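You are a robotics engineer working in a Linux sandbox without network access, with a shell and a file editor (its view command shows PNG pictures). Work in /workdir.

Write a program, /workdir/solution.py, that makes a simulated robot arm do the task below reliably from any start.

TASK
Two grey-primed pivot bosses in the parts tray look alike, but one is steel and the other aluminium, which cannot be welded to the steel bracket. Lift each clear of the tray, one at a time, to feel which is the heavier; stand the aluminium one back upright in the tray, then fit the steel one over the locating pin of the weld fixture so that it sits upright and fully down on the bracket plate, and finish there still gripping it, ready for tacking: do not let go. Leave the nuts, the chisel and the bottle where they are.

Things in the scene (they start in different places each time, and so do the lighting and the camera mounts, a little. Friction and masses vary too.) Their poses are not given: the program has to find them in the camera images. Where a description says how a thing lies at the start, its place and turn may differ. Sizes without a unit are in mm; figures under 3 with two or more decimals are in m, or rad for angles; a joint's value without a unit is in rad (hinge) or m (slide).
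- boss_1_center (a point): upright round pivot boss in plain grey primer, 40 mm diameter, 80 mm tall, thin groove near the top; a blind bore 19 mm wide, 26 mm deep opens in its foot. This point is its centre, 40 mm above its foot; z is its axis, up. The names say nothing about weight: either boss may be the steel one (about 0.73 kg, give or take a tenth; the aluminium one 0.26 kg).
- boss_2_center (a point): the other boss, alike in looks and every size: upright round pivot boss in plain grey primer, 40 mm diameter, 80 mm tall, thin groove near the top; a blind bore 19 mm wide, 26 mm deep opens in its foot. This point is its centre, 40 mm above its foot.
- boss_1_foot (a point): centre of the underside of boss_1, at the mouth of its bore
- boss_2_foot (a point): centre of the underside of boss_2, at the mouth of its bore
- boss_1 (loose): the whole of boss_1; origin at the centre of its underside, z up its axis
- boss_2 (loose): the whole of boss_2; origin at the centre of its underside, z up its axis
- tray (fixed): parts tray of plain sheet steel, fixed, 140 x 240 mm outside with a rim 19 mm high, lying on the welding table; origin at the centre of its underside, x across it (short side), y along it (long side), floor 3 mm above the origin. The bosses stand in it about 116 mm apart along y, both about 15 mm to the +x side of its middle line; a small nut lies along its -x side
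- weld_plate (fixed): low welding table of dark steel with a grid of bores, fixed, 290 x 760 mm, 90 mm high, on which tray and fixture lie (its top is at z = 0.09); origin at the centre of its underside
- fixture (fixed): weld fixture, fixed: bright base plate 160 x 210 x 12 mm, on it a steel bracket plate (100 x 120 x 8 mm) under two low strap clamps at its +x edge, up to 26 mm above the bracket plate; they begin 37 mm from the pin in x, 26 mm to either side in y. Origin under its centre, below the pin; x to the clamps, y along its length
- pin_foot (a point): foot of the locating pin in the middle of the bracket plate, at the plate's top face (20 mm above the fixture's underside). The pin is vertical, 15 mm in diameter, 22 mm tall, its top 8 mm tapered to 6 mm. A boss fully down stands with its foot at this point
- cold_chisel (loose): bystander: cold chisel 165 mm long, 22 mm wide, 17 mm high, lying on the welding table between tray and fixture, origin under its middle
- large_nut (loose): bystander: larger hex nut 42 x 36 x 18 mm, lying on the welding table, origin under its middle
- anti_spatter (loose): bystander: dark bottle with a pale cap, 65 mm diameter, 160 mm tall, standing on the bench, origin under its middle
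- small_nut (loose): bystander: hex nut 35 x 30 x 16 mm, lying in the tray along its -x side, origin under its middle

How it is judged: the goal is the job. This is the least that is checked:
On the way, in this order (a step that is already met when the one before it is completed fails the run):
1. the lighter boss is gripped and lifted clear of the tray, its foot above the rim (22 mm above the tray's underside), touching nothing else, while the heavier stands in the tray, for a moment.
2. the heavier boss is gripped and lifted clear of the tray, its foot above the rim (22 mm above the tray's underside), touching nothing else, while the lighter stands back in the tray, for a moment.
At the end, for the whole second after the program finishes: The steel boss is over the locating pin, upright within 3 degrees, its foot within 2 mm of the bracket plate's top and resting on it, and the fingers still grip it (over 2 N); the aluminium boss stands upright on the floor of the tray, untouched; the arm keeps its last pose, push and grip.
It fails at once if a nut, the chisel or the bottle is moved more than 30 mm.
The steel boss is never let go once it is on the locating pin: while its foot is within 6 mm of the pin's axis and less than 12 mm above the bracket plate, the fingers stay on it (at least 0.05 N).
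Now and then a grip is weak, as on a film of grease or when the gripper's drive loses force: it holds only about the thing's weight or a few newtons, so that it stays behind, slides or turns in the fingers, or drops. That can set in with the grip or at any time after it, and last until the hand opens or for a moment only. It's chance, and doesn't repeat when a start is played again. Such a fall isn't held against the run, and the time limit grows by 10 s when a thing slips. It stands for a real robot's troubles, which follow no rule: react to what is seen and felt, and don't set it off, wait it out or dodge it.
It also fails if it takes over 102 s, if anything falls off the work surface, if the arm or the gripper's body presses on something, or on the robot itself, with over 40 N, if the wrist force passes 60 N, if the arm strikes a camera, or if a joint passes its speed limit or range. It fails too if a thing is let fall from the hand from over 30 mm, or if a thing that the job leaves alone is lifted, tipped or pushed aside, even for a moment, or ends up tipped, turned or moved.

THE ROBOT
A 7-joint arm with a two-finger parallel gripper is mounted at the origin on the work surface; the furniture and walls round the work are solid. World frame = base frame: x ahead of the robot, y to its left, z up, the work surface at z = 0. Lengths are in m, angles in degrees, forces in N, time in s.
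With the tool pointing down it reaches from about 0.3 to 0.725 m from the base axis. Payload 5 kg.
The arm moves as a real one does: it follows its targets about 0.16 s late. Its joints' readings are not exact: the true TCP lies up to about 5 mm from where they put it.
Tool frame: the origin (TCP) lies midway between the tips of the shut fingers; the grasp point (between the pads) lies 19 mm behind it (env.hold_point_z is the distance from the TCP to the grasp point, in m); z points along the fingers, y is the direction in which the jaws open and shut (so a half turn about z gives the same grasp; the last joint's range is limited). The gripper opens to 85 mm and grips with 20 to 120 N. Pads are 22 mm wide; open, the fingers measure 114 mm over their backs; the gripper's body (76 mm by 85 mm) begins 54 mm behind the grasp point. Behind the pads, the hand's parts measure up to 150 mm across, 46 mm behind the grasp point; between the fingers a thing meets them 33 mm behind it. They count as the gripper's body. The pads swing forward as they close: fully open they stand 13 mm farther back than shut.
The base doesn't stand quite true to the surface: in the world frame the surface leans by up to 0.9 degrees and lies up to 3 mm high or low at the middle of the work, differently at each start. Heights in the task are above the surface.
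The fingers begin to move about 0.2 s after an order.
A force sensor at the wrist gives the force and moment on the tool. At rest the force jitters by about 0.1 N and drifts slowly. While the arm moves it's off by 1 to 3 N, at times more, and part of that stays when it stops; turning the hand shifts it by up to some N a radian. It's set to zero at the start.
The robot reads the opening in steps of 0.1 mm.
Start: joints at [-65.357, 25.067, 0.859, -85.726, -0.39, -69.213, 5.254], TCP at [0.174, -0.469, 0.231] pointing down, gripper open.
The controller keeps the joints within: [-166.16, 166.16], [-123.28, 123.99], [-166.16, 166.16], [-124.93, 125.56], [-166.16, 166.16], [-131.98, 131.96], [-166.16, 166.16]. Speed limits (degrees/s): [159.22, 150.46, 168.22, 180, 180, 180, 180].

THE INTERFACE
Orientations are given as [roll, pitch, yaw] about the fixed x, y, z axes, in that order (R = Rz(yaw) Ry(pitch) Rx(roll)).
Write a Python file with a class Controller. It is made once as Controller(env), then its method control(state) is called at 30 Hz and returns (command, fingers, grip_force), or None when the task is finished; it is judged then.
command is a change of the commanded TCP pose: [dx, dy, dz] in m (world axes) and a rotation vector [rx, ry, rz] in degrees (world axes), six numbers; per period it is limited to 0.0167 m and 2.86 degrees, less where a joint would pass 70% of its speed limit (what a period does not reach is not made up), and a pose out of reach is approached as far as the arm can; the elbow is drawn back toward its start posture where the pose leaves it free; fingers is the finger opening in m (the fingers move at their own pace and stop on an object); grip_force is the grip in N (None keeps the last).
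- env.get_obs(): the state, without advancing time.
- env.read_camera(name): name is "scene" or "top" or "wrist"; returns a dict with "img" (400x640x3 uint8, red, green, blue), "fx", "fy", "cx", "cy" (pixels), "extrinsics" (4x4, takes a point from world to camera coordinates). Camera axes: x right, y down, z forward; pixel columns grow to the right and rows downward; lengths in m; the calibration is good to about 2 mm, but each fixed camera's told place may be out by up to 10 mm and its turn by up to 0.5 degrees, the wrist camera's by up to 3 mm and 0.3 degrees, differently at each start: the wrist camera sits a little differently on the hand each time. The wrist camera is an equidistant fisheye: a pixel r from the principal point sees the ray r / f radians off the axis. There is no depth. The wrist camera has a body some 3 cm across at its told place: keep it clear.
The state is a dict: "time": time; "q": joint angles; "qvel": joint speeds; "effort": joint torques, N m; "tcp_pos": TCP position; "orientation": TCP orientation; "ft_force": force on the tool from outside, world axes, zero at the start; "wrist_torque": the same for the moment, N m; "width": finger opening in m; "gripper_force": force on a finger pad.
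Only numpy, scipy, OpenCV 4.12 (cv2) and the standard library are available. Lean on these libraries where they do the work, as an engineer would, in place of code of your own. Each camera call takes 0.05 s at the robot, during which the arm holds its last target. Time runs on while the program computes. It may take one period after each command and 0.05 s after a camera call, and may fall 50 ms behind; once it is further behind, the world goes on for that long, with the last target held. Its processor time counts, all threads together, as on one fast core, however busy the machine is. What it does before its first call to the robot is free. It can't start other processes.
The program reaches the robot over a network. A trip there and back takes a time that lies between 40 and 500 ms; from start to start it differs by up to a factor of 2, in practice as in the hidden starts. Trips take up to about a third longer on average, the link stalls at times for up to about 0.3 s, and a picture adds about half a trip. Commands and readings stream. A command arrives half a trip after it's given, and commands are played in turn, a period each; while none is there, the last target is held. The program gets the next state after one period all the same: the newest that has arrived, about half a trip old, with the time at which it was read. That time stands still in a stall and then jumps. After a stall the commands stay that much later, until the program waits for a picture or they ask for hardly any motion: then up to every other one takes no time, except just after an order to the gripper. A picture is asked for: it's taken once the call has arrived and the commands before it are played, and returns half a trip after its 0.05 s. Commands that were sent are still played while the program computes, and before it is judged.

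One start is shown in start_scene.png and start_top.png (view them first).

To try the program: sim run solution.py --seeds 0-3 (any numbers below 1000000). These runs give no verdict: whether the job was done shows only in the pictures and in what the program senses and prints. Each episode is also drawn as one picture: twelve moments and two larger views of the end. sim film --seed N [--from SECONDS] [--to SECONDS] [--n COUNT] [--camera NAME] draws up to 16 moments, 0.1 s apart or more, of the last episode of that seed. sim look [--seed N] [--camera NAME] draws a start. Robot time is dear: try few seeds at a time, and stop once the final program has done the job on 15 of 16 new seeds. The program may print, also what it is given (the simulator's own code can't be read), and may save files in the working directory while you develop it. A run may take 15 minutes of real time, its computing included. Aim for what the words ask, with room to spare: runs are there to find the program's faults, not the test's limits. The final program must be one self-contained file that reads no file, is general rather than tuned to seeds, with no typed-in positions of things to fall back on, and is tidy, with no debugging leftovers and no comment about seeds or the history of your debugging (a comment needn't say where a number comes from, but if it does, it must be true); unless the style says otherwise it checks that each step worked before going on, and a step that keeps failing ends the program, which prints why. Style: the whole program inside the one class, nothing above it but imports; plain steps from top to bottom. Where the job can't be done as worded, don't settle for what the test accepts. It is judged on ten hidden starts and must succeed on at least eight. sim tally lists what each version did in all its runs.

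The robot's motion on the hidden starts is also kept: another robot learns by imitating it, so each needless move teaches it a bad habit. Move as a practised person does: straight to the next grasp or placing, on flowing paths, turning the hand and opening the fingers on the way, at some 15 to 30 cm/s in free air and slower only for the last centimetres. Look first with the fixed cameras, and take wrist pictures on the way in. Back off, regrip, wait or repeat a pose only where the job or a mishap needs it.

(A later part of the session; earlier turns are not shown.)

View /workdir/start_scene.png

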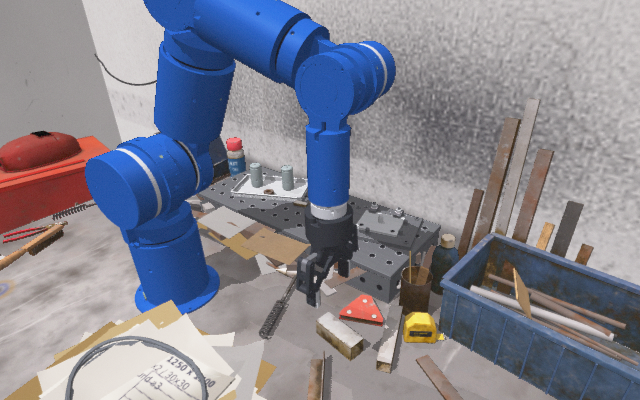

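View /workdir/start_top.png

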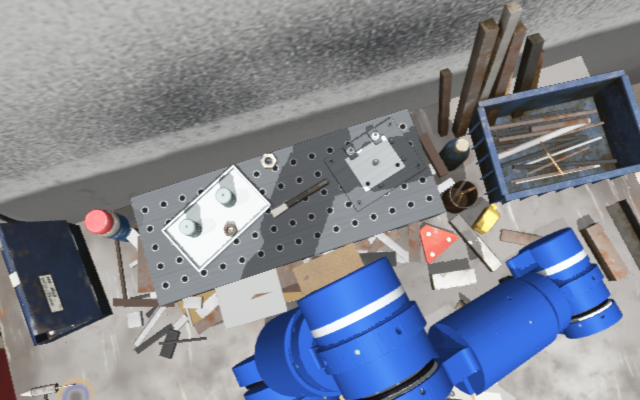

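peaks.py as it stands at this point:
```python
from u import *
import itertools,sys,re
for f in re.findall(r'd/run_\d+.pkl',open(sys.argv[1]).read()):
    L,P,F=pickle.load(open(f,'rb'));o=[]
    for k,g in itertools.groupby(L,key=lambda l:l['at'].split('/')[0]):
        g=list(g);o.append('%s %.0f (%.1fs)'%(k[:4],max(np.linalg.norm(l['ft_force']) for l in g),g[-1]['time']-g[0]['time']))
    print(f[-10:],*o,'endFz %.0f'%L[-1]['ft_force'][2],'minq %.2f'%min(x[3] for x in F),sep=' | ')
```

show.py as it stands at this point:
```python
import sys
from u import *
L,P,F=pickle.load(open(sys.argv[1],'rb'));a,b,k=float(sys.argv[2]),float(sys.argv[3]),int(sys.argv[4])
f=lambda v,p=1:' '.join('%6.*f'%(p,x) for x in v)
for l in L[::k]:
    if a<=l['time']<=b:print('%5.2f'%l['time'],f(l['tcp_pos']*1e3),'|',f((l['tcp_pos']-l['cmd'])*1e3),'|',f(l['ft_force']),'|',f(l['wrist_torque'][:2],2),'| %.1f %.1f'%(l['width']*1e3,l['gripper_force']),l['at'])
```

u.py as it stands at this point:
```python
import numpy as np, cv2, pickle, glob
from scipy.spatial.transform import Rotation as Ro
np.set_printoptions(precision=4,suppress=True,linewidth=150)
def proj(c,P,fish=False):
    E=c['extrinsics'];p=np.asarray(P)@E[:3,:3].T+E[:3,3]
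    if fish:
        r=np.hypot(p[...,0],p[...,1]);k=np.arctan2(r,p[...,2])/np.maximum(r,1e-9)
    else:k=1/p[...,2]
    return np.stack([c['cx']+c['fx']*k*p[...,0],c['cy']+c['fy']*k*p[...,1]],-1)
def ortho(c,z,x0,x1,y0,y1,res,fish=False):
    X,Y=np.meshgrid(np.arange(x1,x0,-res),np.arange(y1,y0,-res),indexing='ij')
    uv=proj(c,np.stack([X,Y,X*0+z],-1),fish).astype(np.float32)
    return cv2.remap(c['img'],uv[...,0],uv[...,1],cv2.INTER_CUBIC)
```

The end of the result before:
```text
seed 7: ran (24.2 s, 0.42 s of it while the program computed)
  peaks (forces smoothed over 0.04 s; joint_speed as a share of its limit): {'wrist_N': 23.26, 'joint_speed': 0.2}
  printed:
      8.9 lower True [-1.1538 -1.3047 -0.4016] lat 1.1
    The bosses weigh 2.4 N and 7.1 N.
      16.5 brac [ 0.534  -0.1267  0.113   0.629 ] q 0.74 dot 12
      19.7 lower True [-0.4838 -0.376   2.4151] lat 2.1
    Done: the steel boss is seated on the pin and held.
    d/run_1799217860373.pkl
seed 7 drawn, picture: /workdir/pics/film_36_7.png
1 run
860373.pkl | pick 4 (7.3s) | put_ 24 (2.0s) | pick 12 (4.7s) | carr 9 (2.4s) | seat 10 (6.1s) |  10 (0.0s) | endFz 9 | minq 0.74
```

```bash
cd /workdir; sim run solution.py --seeds 500-507 | tee f1.log
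```

```bash
cd /workdir; sim run solution.py --seeds 508-515 | tee f2.log
```

```text
seed 500: ran (38.58 s, 0.47 s of it while the program computed)
  peaks (forces smoothed over 0.04 s; joint_speed as a share of its limit): {'wrist_N': 24.36, 'joint_speed': 0.2}
  printed:
    The grip did not hold: standing the boss down to grip it again.
    The bosses weigh 6.4 N and 2.5 N.
    Done: the steel boss is seated on the pin and held.
seed 501: stopped at 19.15 s: the force at the wrist passed 60 N (19.15 s, 0.52 s of it while the program computed)
  peaks (forces smoothed over 0.04 s; joint_speed as a share of its limit): {'wrist_N': 60.12, 'joint_speed': 0.19}
  printed:
    The bosses weigh 2.4 N and 6.7 N.
seed 502: ran (31.41 s, 0.42 s of it while the program computed)
  peaks (forces smoothed over 0.04 s; joint_speed as a share of its limit): {'wrist_N': 19.75, 'joint_speed': 0.22}
  printed:
    The bosses weigh 7.2 N and 2.0 N.
    Done: the steel boss is seated on the pin and held.
seed 503: ran (23.77 s, 0.47 s of it while the program computed)
  peaks (forces smoothed over 0.04 s; joint_speed as a share of its limit): {'wrist_N': 24.8, 'joint_speed': 0.21}
  printed:
    The bosses weigh 2.7 N and 7.4 N.
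    Done: the steel boss is seated on the pin and held.
seed 504: ran (20.96 s, 0.38 s of it while the program computed)
  peaks (forces smoothed over 0.04 s; joint_speed as a share of its limit): {'wrist_N': 20.18, 'joint_speed': 0.23}
  printed:
    The bosses weigh 2.5 N and 7.4 N.
    Done: the steel boss is seated on the pin and held.
seed 505: ran (28.72 s, 0.47 s of it while the program computed)
  peaks (forces smoothed over 0.04 s; joint_speed as a share of its limit): {'wrist_N': 28.99, 'joint_speed': 0.22}
  printed:
    The bosses weigh 7.6 N and 2.3 N.
    Done: the steel boss is seated on the pin and held.
seed 506: ran (30.61 s, 0.45 s of it while the program computed)
  peaks (forces smoothed over 0.04 s; joint_speed as a share of its limit): {'wrist_N': 20.73, 'joint_speed': 0.17}
  printed:
    The grip did not hold: standing the boss down to grip it again.
    The bosses weigh 2.6 N and 6.5 N.
    Done: the steel boss is seated on the pin and held.
seed 507: ran (32.91 s, 0.46 s of it while the program computed)
  peaks (forces smoothed over 0.04 s; joint_speed as a share of its limit): {'wrist_N': 31.06, 'joint_speed': 0.19}
  printed:
    The bosses weigh 6.2 N and 2.2 N.
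    Done: the steel boss is seated on the pin and held.
seed 500 drawn, picture: /workdir/pics/film_44_500.png
seed 501 drawn, picture: /workdir/pics/film_44_501.png
seed 502 drawn, picture: /workdir/pics/film_44_502.png
seed 503 drawn, picture: /workdir/pics/film_44_503.png
seed 504 drawn, picture: /workdir/pics/film_44_504.png
seed 505 drawn, picture: /workdir/pics/film_44_505.png
seed 506 drawn, picture: /workdir/pics/film_44_506.png
seed 507 drawn, picture: /workdir/pics/film_44_507.png
8 run
```

```text
seed 508: ran (28.97 s, 0.43 s of it while the program computed)
  peaks (forces smoothed over 0.04 s; joint_speed as a share of its limit): {'wrist_N': 26.5, 'joint_speed': 0.19}
  printed:
    The bosses weigh 6.9 N and 2.5 N.
    Done: the steel boss is seated on the pin and held.
seed 509: ran (32.77 s, 0.44 s of it while the program computed)
  peaks (forces smoothed over 0.04 s; joint_speed as a share of its limit): {'wrist_N': 24.48, 'joint_speed': 0.23}
  printed:
    The bosses weigh 6.1 N and 2.2 N.
    Done: the steel boss is seated on the pin and held.
seed 510: ran (32.59 s, 0.42 s of it while the program computed)
  peaks (forces smoothed over 0.04 s; joint_speed as a share of its limit): {'wrist_N': 42.28, 'joint_speed': 0.2}
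  printed:
    The bosses weigh 6.5 N and 2.4 N.
    Done: the steel boss is seated on the pin and held.
seed 511: ran (30.47 s, 0.47 s of it while the program computed)
  peaks (forces smoothed over 0.04 s; joint_speed as a share of its limit): {'wrist_N': 26.77, 'joint_speed': 0.19}
  printed:
    The bosses weigh 7.2 N and 2.7 N.
    Done: the steel boss is seated on the pin and held.
seed 512: ran (29.91 s, 0.42 s of it while the program computed)
  peaks (forces smoothed over 0.04 s; joint_speed as a share of its limit): {'wrist_N': 37.2, 'joint_speed': 0.21}
  printed:
    The bosses weigh 7.5 N and 2.4 N.
    Done: the steel boss is seated on the pin and held.
seed 513: ran (30.6 s, 0.42 s of it while the program computed)
  peaks (forces smoothed over 0.04 s; joint_speed as a share of its limit): {'wrist_N': 26.32, 'joint_speed': 0.21}
  printed:
    The bosses weigh 6.5 N and 3.0 N.
    Done: the steel boss is seated on the pin and held.
seed 514: ran (22.06 s, 0.42 s of it while the program computed)
  peaks (forces smoothed over 0.04 s; joint_speed as a share of its limit): {'wrist_N': 24.2, 'joint_speed': 0.21}
  printed:
    The bosses weigh 2.7 N and 6.5 N.
    Done: the steel boss is seated on the pin and held.
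seed 515: ran (22.67 s, 0.4 s of it while the program computed)
  peaks (forces smoothed over 0.04 s; joint_speed as a share of its limit): {'wrist_N': 25.79, 'joint_speed': 0.2}
  printed:
    The bosses weigh 2.4 N and 7.3 N.
    Done: the steel boss is seated on the pin and held.
seed 508 drawn, picture: /workdir/pics/film_52_508.png
seed 509 drawn, picture: /workdir/pics/film_52_509.png
seed 510 drawn, picture: /workdir/pics/film_52_510.png
seed 511 drawn, picture: /workdir/pics/film_52_511.png
seed 512 drawn, picture: /workdir/pics/film_52_512.png
seed 513 drawn, picture: /workdir/pics/film_52_513.png
seed 514 drawn, picture: /workdir/pics/film_52_514.png
seed 515 drawn, picture: /workdir/pics/film_52_515.png
8 run
```

```bash
cd /workdir; cp solution.py v1.py; sim film --seed 501 --from 16.1 --to 19.15 --n 16 --camera wrist | tee o.txt; cp $(grep -o '/workdir.*png' o.txt) m.png
```

View /workdir/m.png

```text
picture: /workdir/pics/part_0_501.png
```

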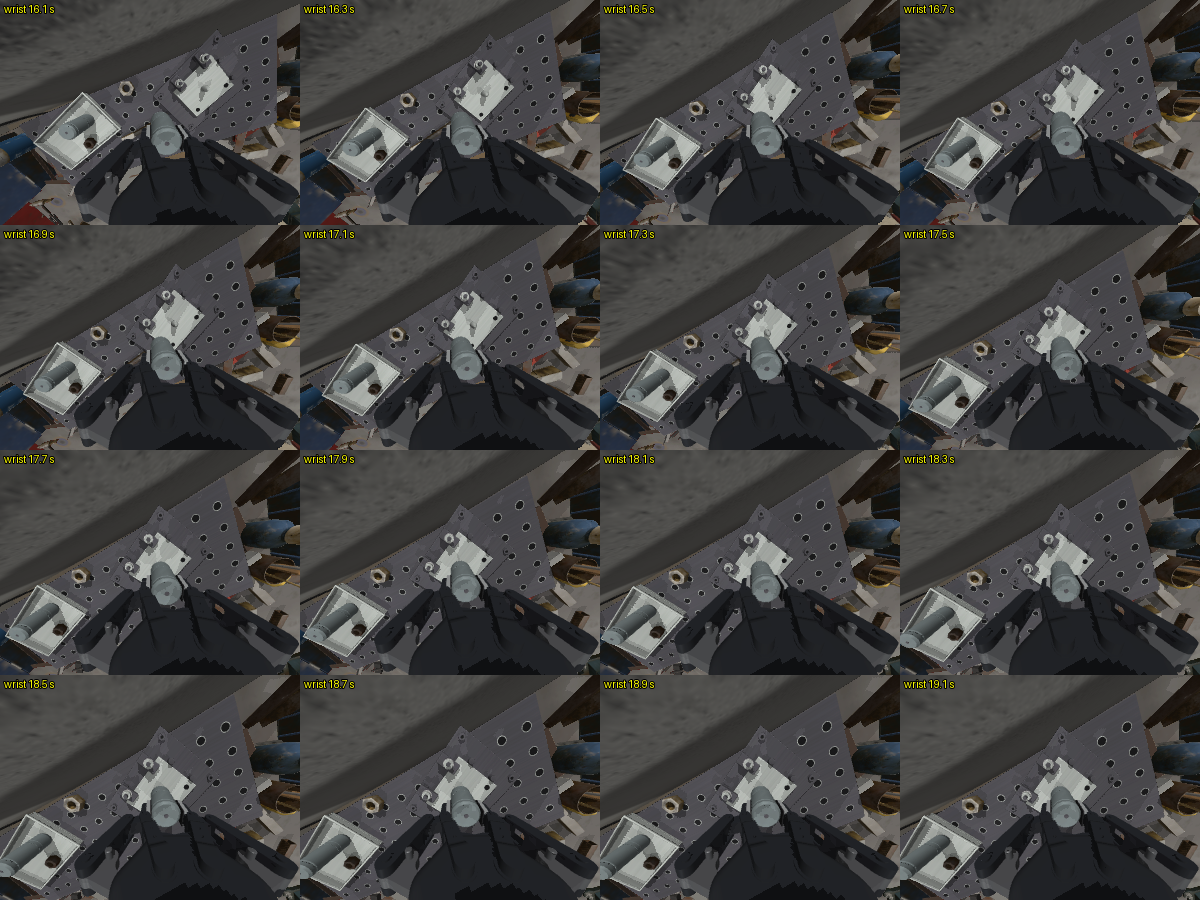

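```bash
cd /workdir; (cat solution.py wrap.txt; cat <<'E'
class Emu(Logged):
    def control(s,st):
        r=super().control(st)
        if s.where().startswith('seat') and st['ft_force'][2]>-3 and not hasattr(s,'dd'):
            s.dd=1; pickle.dump((s.L,s.P,s.F),open('d/early.pkl','wb'))
        return r
Controller=Emu
E
) > dev2.py; sim run dev2.py --seeds 501,510 > o.log; cat o.log; python3 peaks.py o.log; f=$(grep -o 'd/run.*pkl' o.log|head -1); python3 show.py $f 17.5 21 2
```

```text
seed 501: ran (23.38 s, 0.46 s of it while the program computed)
  peaks (forces smoothed over 0.04 s; joint_speed as a share of its limit): {'wrist_N': 19.51, 'joint_speed': 0.19}
  printed:
      4.1 boss [0.4681 0.2107 0.174  0.0032 0.008  0.9999] q 1.00 dot 12
      6.8 boss [0.469  0.2097 0.2059 0.0029 0.0016 1.    ] q 0.72 dot 9
         held [-0.0001  0.001  -0.04    0.0078 -0.0003 -1.    ] True
      8.9 lower True [-1.4272 -1.1273 -0.4175] lat 1.8
      10.7 boss [0.4007 0.3102 0.1728 0.0066 0.0064 0.9999] q 0.98 dot 12
      13.4 boss [ 0.4021  0.3096  0.2049 -0.0006  0.0028  1.    ] q 0.84 dot 12
         held [ 0.0003  0.001  -0.0411  0.0059 -0.0028 -1.    ] True
    The bosses weigh 2.4 N and 6.7 N.
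      16.3 boss [ 0.5058 -0.0822  0.2524 -0.0005  0.0042  1.    ] q 0.67 dot 9
         held [ 0.0002  0.001  -0.0409  0.0051 -0.0014 -1.    ] True
      16.3 brac [ 0.5367 -0.1233  0.1124  0.7245] q 0.69 dot 12
      21.1 lower True [-0.2531 -0.4851 -0.1077] lat 3.7
      21.1 boss [ 0.5371 -0.1238  0.1927  0.0058  0.0016  1.    ] q 0.84 dot 12
         held [ 0.0005  0.0009 -0.0413  0.0072 -0.0026 -1.    ] True
    Done: the steel boss is seated on the pin and held.
    d/run_1799218729943.pkl
seed 510: ran (30.39 s, 0.62 s of it while the program computed)
  peaks (forces smoothed over 0.04 s; joint_speed as a share of its limit): {'wrist_N': 41.26, 'joint_speed': 0.2}
  printed:
      4.7 boss [ 0.4179  0.2224  0.1752 -0.0127 -0.0007  0.9999] q 0.83 dot 12
      7.6 boss [ 0.4196  0.2207  0.208  -0.0109  0.0001  0.9999] q 0.91 dot 12
         held [ 0.      0.0019 -0.0408 -0.0045 -0.0054 -1.    ] True
      10.0 lower True [-0.8793 -1.0778 -0.0962] lat 2.3
      11.8 boss [ 0.3786  0.322   0.175  -0.0049 -0.0031  1.    ] q 0.91 dot 12
      14.8 boss [ 0.3807  0.321   0.2081 -0.0088 -0.0011  1.    ] q 0.89 dot 12
         held [ 0.0005  0.0018 -0.0422 -0.0026 -0.0051 -1.    ] True
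    The bosses weigh 6.8 N and 2.4 N.
      17.3 lower True [ 0.1888 -0.3013  0.0186] lat 1.4
      19.1 boss [ 0.4184  0.2201  0.1749 -0.0069 -0.0029  1.    ] q 0.83 dot 12
      22.0 boss [ 0.419   0.2181  0.2072 -0.0124 -0.0006  0.9999] q 0.89 dot 12
         held [-0.0006  0.0019 -0.0422 -0.0067 -0.0063 -1.    ] True
      24.6 boss [ 0.4682 -0.1196  0.2517 -0.0125  0.0112  0.9999] q 0.78 dot 12
         held [-0.0008  0.002  -0.0419 -0.0084 -0.0052 -1.    ] True
      24.6 brac [ 0.4975 -0.1639  0.1097  0.6739] q 0.67 dot 10
      28.1 lower True [-0.4224 -0.4673  1.665 ] lat 2.1
      28.1 boss [ 0.4968 -0.1639  0.1915 -0.0047  0.0029  1.    ] q 0.83 dot 12
         held [-0.0008  0.0021 -0.042  -0.0072 -0.0005 -1.    ] True
    Done: the steel boss is seated on the pin and held.
    d/run_1799218766913.pkl
seed 501 drawn, picture: /workdir/pics/film_54_501.png
seed 510 drawn, picture: /workdir/pics/film_54_510.png
2 run
729943.pkl | pick 4 (7.3s) | put_ 21 (2.0s) | pick 8 (4.6s) | carr 8 (2.3s) | seat 7 (5.5s) |  6 (0.0s) | endFz 5 | minq 0.67
766913.pkl | pick 9 (8.2s) | put_ 24 (2.3s) | pick 11 (4.8s) | put_ 24 (2.3s) | pick 43 (4.8s) | carr 9 (1.9s) | seat 11 (4.2s) |  10 (0.0s) | endFz 9 | minq 0.67
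17.52  533.4 -116.7  192.1 |   -3.8    5.6   12.3 |    2.4   -0.8   -5.7 |  -0.13  -0.12 | 39.1 21.1 seat/glide
17.58  534.2 -121.4  187.6 |   -2.9    0.9    8.1 |    2.0   -1.0   -6.6 |  -0.14  -0.11 | 39.1 21.1 seat/glide
17.65  533.6 -123.0  184.3 |   -3.6   -0.8    5.2 |    0.4   -1.0   -6.9 |  -0.07  -0.00 | 39.1 21.0 seat/lower/lower
17.72  535.9 -123.2  183.3 |   -1.3   -1.0    6.0 |    0.4   -0.7   -6.5 |  -0.03  -0.04 | 39.1 21.1 seat/lower/lower
17.78  538.4 -122.8  182.8 |    1.3   -0.6    7.9 |    1.6   -0.3   -6.0 |  -0.01  -0.13 | 39.1 21.1 seat/lower/lower
17.85  538.4 -121.9  181.6 |    1.2    0.3    9.0 |    1.2   -0.2   -6.6 |   0.03  -0.04 | 39.1 21.1 seat/lower/lower
17.88  538.0 -121.6  180.8 |    0.9    0.6   10.5 |    0.7   -0.4   -6.6 |   0.03  -0.00 | 39.1 21.1 seat/lower/lower
17.98  537.4 -121.4  178.9 |    0.3    0.8   11.0 |    0.9    0.1   -6.5 |   0.03   0.01 | 39.1 21.1 seat/lower/lower
18.04  537.6 -121.8  177.6 |    0.4    0.5   12.0 |    0.7    0.1   -6.3 |   0.01  -0.02 | 39.1 21.1 seat/lower/lower
18.12  537.6 -122.2  175.7 |    0.4    0.0   12.4 |    0.7    0.2   -6.4 |   0.01  -0.01 | 39.1 21.1 seat/lower/lower
18.18  537.6 -122.4  174.3 |    0.4   -0.2   13.1 |    0.9   -0.1   -6.3 |   0.00  -0.00 | 39.1 21.1 seat/lower/lower
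18.25  537.7 -122.6  172.8 |    0.6   -0.4   13.2 |    1.2    0.3   -6.8 |   0.01   0.00 | 39.1 21.1 seat/lower/lower
18.31  537.9 -122.6  171.1 |    0.7   -0.4   12.7 |    0.7    0.1   -6.3 |   0.00  -0.02 | 39.1 21.1 seat/lower/lower
18.37  537.9 -122.6  168.9 |    0.7   -0.4   11.4 |    0.7    0.0   -6.3 |   0.02  -0.01 | 39.1 21.1 seat/lower/lower
18.45  537.6 -122.6  165.3 |    0.4   -0.4    8.4 |    0.8   -0.0   -6.4 |   0.01  -0.03 | 39.1 21.1 seat/lower/lower
18.51  537.3 -122.5  162.8 |    0.1   -0.3    6.4 |    0.7   -0.0   -6.7 |   0.01  -0.01 | 39.1 21.1 seat/lower/lower
18.58  537.1 -122.5  160.4 |   -0.1   -0.3    4.4 |    0.7    0.4   -6.4 |  -0.00   0.08 | 39.1 21.1 seat/lower/lower
18.62  536.9 -122.5  159.6 |   -0.3   -0.3    3.9 |   -0.8   -0.4   -5.1 |  -0.13   0.34 | 39.1 21.2 seat/lower/lower
18.69  536.9 -122.6  158.4 |   -0.3   -0.4    2.9 |   -0.8   -0.6   -6.5 |  -0.08   0.30 | 39.1 21.1 seat/lower/lower
18.78  536.9 -122.7  157.5 |   -0.2   -0.5    2.1 |   -1.0   -0.4   -6.1 |  -0.11   0.38 | 39.1 21.1 seat/lower/lower
18.84  537.0 -122.7  157.0 |   -0.2   -0.5    1.8 |   -1.3   -0.5   -6.0 |  -0.12   0.42 | 39.1 21.1 seat/lower/lower
18.91  537.0 -122.7  156.5 |   -0.2   -0.4    1.4 |   -1.2   -0.7   -5.8 |  -0.14   0.45 | 39.1 21.1 seat/lower/lower
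18.97  537.0 -122.6  156.1 |   -0.2   -0.4    1.2 |   -1.3   -0.6   -5.6 |  -0.16   0.45 | 39.1 21.1 seat/lower/lower
19.02  537.0 -122.6  155.8 |   -0.2   -0.4    1.1 |   -1.3   -0.7   -5.8 |  -0.15   0.45 | 39.1 21.1 seat/lower/lower
19.12  536.9 -122.6  155.1 |   -0.2   -0.4    0.6 |   -1.2   -0.7   -5.8 |  -0.16   0.42 | 39.1 21.1 seat/lower/lower
19.18  536.9 -122.6  154.8 |   -0.2   -0.3    0.4 |   -0.8   -0.7   -5.8 |  -0.17   0.39 | 39.1 21.1 seat/lower/lower
19.25  536.9 -122.5  154.4 |   -0.2   -0.3    0.2 |   -0.8   -0.5   -6.0 |  -0.16   0.35 | 39.1 21.1 seat/lower/lower
19.32  536.8 -122.5  154.0 |   -0.3   -0.3   -0.1 |   -0.7   -0.8   -6.0 |  -0.16   0.31 | 39.1 21.1 seat/lower/lower
19.38  536.8 -122.5  153.6 |   -0.3   -0.3   -0.2 |   -0.4   -0.4   -6.1 |  -0.14   0.27 | 39.1 21.1 seat/lower/lower
19.45  536.7 -122.5  153.2 |   -0.4   -0.2   -0.5 |   -0.2   -0.5   -6.1 |  -0.12   0.20 | 39.1 21.1 seat/lower/lower
19.52  536.7 -122.4  152.9 |   -0.4   -0.2   -0.6 |   -0.1   -0.3   -6.2 |  -0.11   0.16 | 39.1 21.1 seat/lower/lower
19.57  536.6 -122.4  152.6 |   -0.5   -0.2   -0.8 |   -0.1   -0.3   -6.4 |  -0.09   0.13 | 39.1 21.1 seat/lower/lower
19.64  536.6 -122.4  152.3 |   -0.5   -0.2   -0.9 |    0.2   -0.4   -6.5 |  -0.09   0.08 | 39.1 21.1 seat/lower/lower
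19.72  536.6 -122.4  152.4 |   -0.5   -0.2   -0.6 |   -0.1   -0.4   -6.9 |  -0.09   0.14 | 39.1 21.1 seat/lower/lower
19.78  536.7 -122.5  152.9 |   -0.4   -0.2    0.0 |   -0.5   -0.5   -6.8 |  -0.12   0.23 | 39.1 21.1 seat/lower/lower
19.85  536.8 -122.5  153.4 |   -0.3   -0.3    0.7 |   -0.9   -0.7   -6.5 |  -0.13   0.34 | 39.1 21.1 seat/lower/lower
19.90  536.9 -122.6  153.6 |   -0.2   -0.4    1.1 |   -1.5   -0.7   -7.0 |  -0.12   0.40 | 39.1 21.0 seat/lower/lower
19.97  536.9 -122.6  153.7 |   -0.2   -0.4    1.3 |   -1.6   -0.5   -6.9 |  -0.12   0.46 | 39.1 21.0 seat/lower/lower
20.04  537.0 -122.6  153.5 |   -0.1   -0.4    1.3 |   -1.7   -0.6   -5.9 |  -0.15   0.51 | 39.1 21.1 seat/lower/lower
20.11  537.0 -122.7  153.4 |   -0.0   -0.4    1.3 |   -1.8   -0.8   -5.8 |  -0.18   0.55 | 39.1 21.1 seat/lower/lower
20.18  537.0 -122.7  153.2 |   -0.0   -0.4    1.3 |   -1.7   -0.7   -5.9 |  -0.19   0.56 | 39.1 21.1 seat/lower/lower
20.25  537.0 -122.7  153.0 |    0.0   -0.4    1.3 |   -1.9   -0.9   -5.8 |  -0.19   0.58 | 39.1 21.1 seat/lower/lower
20.32  537.0 -122.7  152.8 |    0.1   -0.4    1.3 |   -1.8   -1.2   -5.8 |  -0.22   0.60 | 39.1 21.1 seat/lower/lower
20.38  537.0 -122.7  152.7 |    0.1   -0.4    1.4 |   -2.1   -1.1   -5.8 |  -0.22   0.61 | 39.1 21.1 seat/lower/lower
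20.45  537.0 -122.6  152.6 |    0.2   -0.3    1.4 |   -2.0   -0.9   -5.9 |  -0.23   0.62 | 39.1 21.1 seat/lower/lower
20.52  537.0 -122.6  152.4 |    0.2   -0.3    1.4 |   -2.2   -1.0   -5.7 |  -0.23   0.62 | 39.1 21.1 seat/lower/lower
20.58  537.0 -122.6  152.3 |    0.2   -0.3    1.4 |   -2.0   -1.0   -5.8 |  -0.23   0.61 | 39.1 21.1 seat/lower/lower
20.65  537.0 -122.6  152.1 |    0.3   -0.3    1.4 |   -2.1   -1.1   -5.8 |  -0.22   0.61 | 39.1 21.1 seat/lower/lower
20.72  537.0 -122.6  151.9 |    0.3   -0.3    1.4 |   -1.8   -1.2   -5.9 |  -0.22   0.59 | 39.1 21.1 seat/lower/lower
20.73  537.0 -122.6  151.9 |    0.3   -0.3    1.5 |   -2.0   -0.9   -5.7 |  -0.21   0.58 | 39.1 21.1 seat/lower/lower
20.73  537.0 -122.6  151.9 |    0.3   -0.3    1.5 |   -2.0   -0.9   -5.7 |  -0.21   0.58 | 39.1 21.1 seat/lower/lower
20.73  537.0 -122.6  151.9 |    0.3   -0.3    1.5 |   -2.0   -0.9   -5.7 |  -0.21   0.58 | 39.1 21.1 seat/lower/lower
20.98  536.9 -122.7  151.4 |    0.2   -0.3    1.1 |   -2.4   -0.4   -1.9 |  -0.11   0.64 | 39.1 21.4 seat/lower/lower
```

```bash
cd /workdir; python3 -c "
import cv2,numpy as np
A=[cv2.imread('pics/film_%d_501.png'%k) for k in (44,54)]
top=np.hstack([cv2.resize(a[870:1020,260:410],None,fx=4,fy=4,interpolation=cv2.INTER_CUBIC) for a in A])
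P=cv2.imread('pics/part_0_501.png')
T=[cv2.resize(P[225*(i//4)+100:225*(i//4)+175,300*(i%4)+140:300*(i%4)+190],None,fx=3,fy=3,interpolation=cv2.INTER_CUBIC) for i in range(16)]
B=np.vstack([np.hstack(T[:8]),np.hstack(T[8:])])
for y in (120,345):B[y,::4]=(0,0,255)
cv2.imwrite('m.png',cv2.convertScaleAbs(np.vstack([top,B]),alpha=1.6))"
```

View /workdir/m.png

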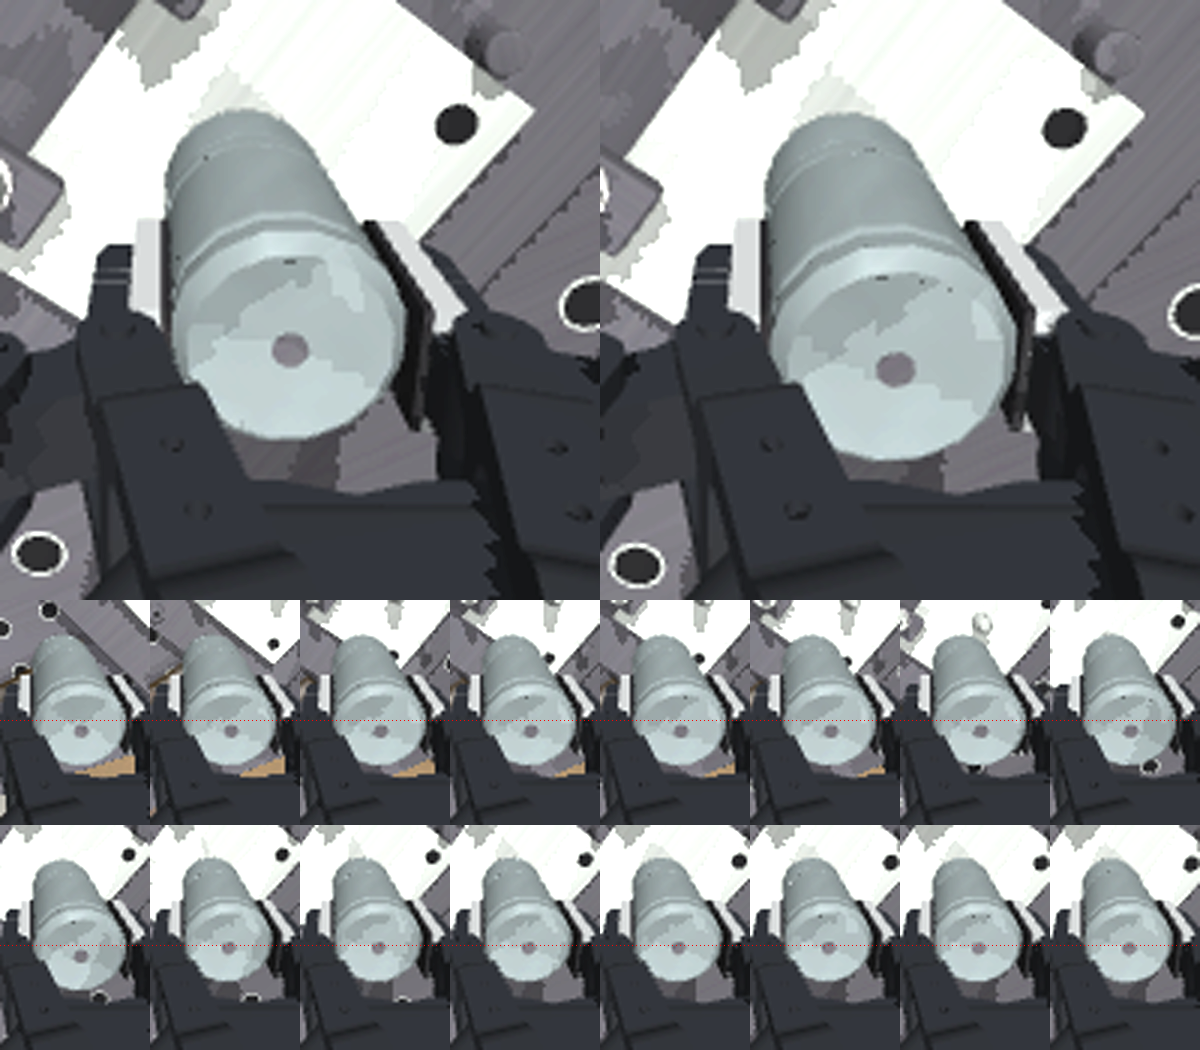

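```bash
cd /workdir; for s in 500 506; do sim film --seed $s --from 4.5 --to 16.5 --n 16 --camera wrist; done; python3 - <<'E'
from u import *
import itertools
D=[]
for f in sorted(glob.glob('d/run_*'))[14:]:
    L,P,F=pickle.load(open(f,'rb'));o=[]
    for a,b in zip(F,F[1:]):
        H=P[b[0]]['hand'];t=P[b[0]]['t']
        if a[1][:2]==b[1][:2]=='bo' and 2<t-P[a[0]]['t']<3.3 and a[2][2]<.19 and b[3]>.6:
            g=[l for l in L if l['time']<t and l['at'].startswith('pick/close_on')][-1]
            D.append((a[2][2]-g['tcp_pos'][2]+((b[2][:3]-H[:3,3])@H[:3,:3])[2])*1e3)
    for k,g in itertools.groupby(L,key=lambda l:l['at'].split('/')[0]):
        if k in('seat','put_back','carry'):
            g=[l for l in g if l['op']<.03 and 'press' not in l['at']]
            z=np.array([l['tcp_pos'][2] for l in g]);g=[l for l,q in zip(g,z) if k=='carry' or q>z.min()+.002]
            if not g:continue
            pf=np.array([l['gripper_force'] for l in g]);w=np.array([l['width'] for l in g]);fz=np.array([l['ft_force'][2] for l in g]);fz-=np.median(fz)
            o.append('%s %.1f %.2f %.1f/%.1f'%(k[:3],np.ptp(pf),np.ptp(w)*1e3,fz.min(),fz.max()))
    print(f[-10:],*o,sep=' | ')
print(np.sort(D).round(1))
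E
```

```text
picture: /workdir/pics/part_1_500.png
picture: /workdir/pics/part_2_506.png
408534.pkl | put 0.0 0.00 -1.1/0.7 | car 21.1 24.92 -2.6/8.3
416544.pkl | put 0.0 0.00 -0.6/1.0 | car 21.2 24.92 -2.2/8.1
488244.pkl | put 0.0 0.00 -0.6/1.1 | put 0.0 0.00 -0.8/0.4 | car 0.8 0.00 -1.9/2.1 | sea 0.1 0.00 -0.6/0.9
700264.pkl | put 0.0 0.00 -0.5/0.9 | put 0.0 0.00 -0.7/1.0 | car 0.1 0.00 -1.2/1.3 | sea 0.0 0.00 -1.2/0.7
861895.pkl | put 0.0 0.00 -0.6/0.7 | car 0.1 0.00 -1.9/2.3 | sea 0.1 0.00 -1.9/0.8
870371.pkl | put 0.0 0.00 -0.6/1.0 | car 0.1 0.00 -2.0/1.6 | sea 0.2 0.00 -1.4/1.3
873977.pkl | put 0.0 0.00 -0.6/0.7 | put 0.0 0.00 -0.5/1.4 | car 0.1 0.00 -1.3/1.8 | sea 0.0 0.00 -1.2/0.9
878218.pkl | put 0.0 0.00 -0.3/1.4 | car 0.1 0.00 -1.9/2.5 | sea 0.2 0.00 -0.6/0.6
945972.pkl | put 0.0 0.00 -0.5/0.6 | car 0.1 0.00 -1.7/1.8 | sea 0.1 0.00 -1.0/0.5
947344.pkl | put 0.0 0.00 -0.8/0.9 | put 0.1 0.00 -1.0/1.1 | car 0.1 0.00 -1.7/1.1 | sea 0.1 0.00 -1.3/1.0
949281.pkl | put 0.0 0.00 -0.6/0.7 | put 0.0 0.00 -0.5/0.7 | car 0.1 0.00 -2.0/1.3 | sea 0.1 0.00 -1.3/0.8
972247.pkl | put 0.0 0.00 -0.4/0.8 | put 0.0 0.00 -0.6/0.8 | car 0.1 0.00 -2.2/1.6 | sea 0.0 0.00 -0.7/1.2
104660.pkl | put 0.0 0.00 -0.3/1.1 | car 21.2 24.36 -2.6/7.7
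128511.pkl | put 0.0 0.00 -0.5/0.8 | car 0.1 0.00 -1.6/1.1 | sea 0.0 0.00 -0.7/0.7
146825.pkl | put 0.0 0.00 -0.6/1.2 | car 21.1 10.22 -0.5/7.0 | car 0.1 0.00 -1.8/1.7 | sea 0.1 0.00 -1.1/1.0
150123.pkl | put 0.0 0.00 -0.6/1.3 | car 0.1 0.00 -2.0/2.7 | sea 0.1 0.00 -1.5/1.2
341098.pkl | put 0.0 0.00 -0.4/0.7 | car 0.1 0.14 -1.5/2.5 | sea 21.3 5.60 -1.1/7.3
392970.pkl | put 0.0 0.00 -0.6/1.3 | car 0.4 0.00 -1.2/4.4 | car 0.0 0.00 -1.2/0.3 | sea 0.0 0.00 -1.2/0.5
860373.pkl | put 0.0 0.00 -0.7/1.1 | car 0.1 0.00 -2.0/2.6 | sea 0.1 0.00 -1.6/1.1
729943.pkl | put 0.0 0.00 -0.9/0.5 | car 0.1 0.00 -1.4/1.5 | sea 0.1 0.00 -0.8/1.3
766913.pkl | put 0.0 0.00 -1.2/0.5 | put 0.0 0.00 -0.9/0.9 | car 0.1 0.00 -1.7/1.6 | sea 0.0 0.00 -1.0/1.4
[-2.8 -2.7 -2.6 -1.2 -1.2 -1.  -1.  -0.9 -0.7 -0.6 -0.5 -0.2 -0.2 -0.1 -0.1 -0.   0.   0.   0.   0.   0.1  0.4  0.4  0.4  0.4  0.5  0.6  0.7  0.7
  0.8  0.9  0.9  0.9  1.   1.   1.   1.1  1.1  1.2  1.2  1.2  1.3  1.4  1.7  2.3  2.3  2.4  2.9  3.2  5.7  6.3]
```

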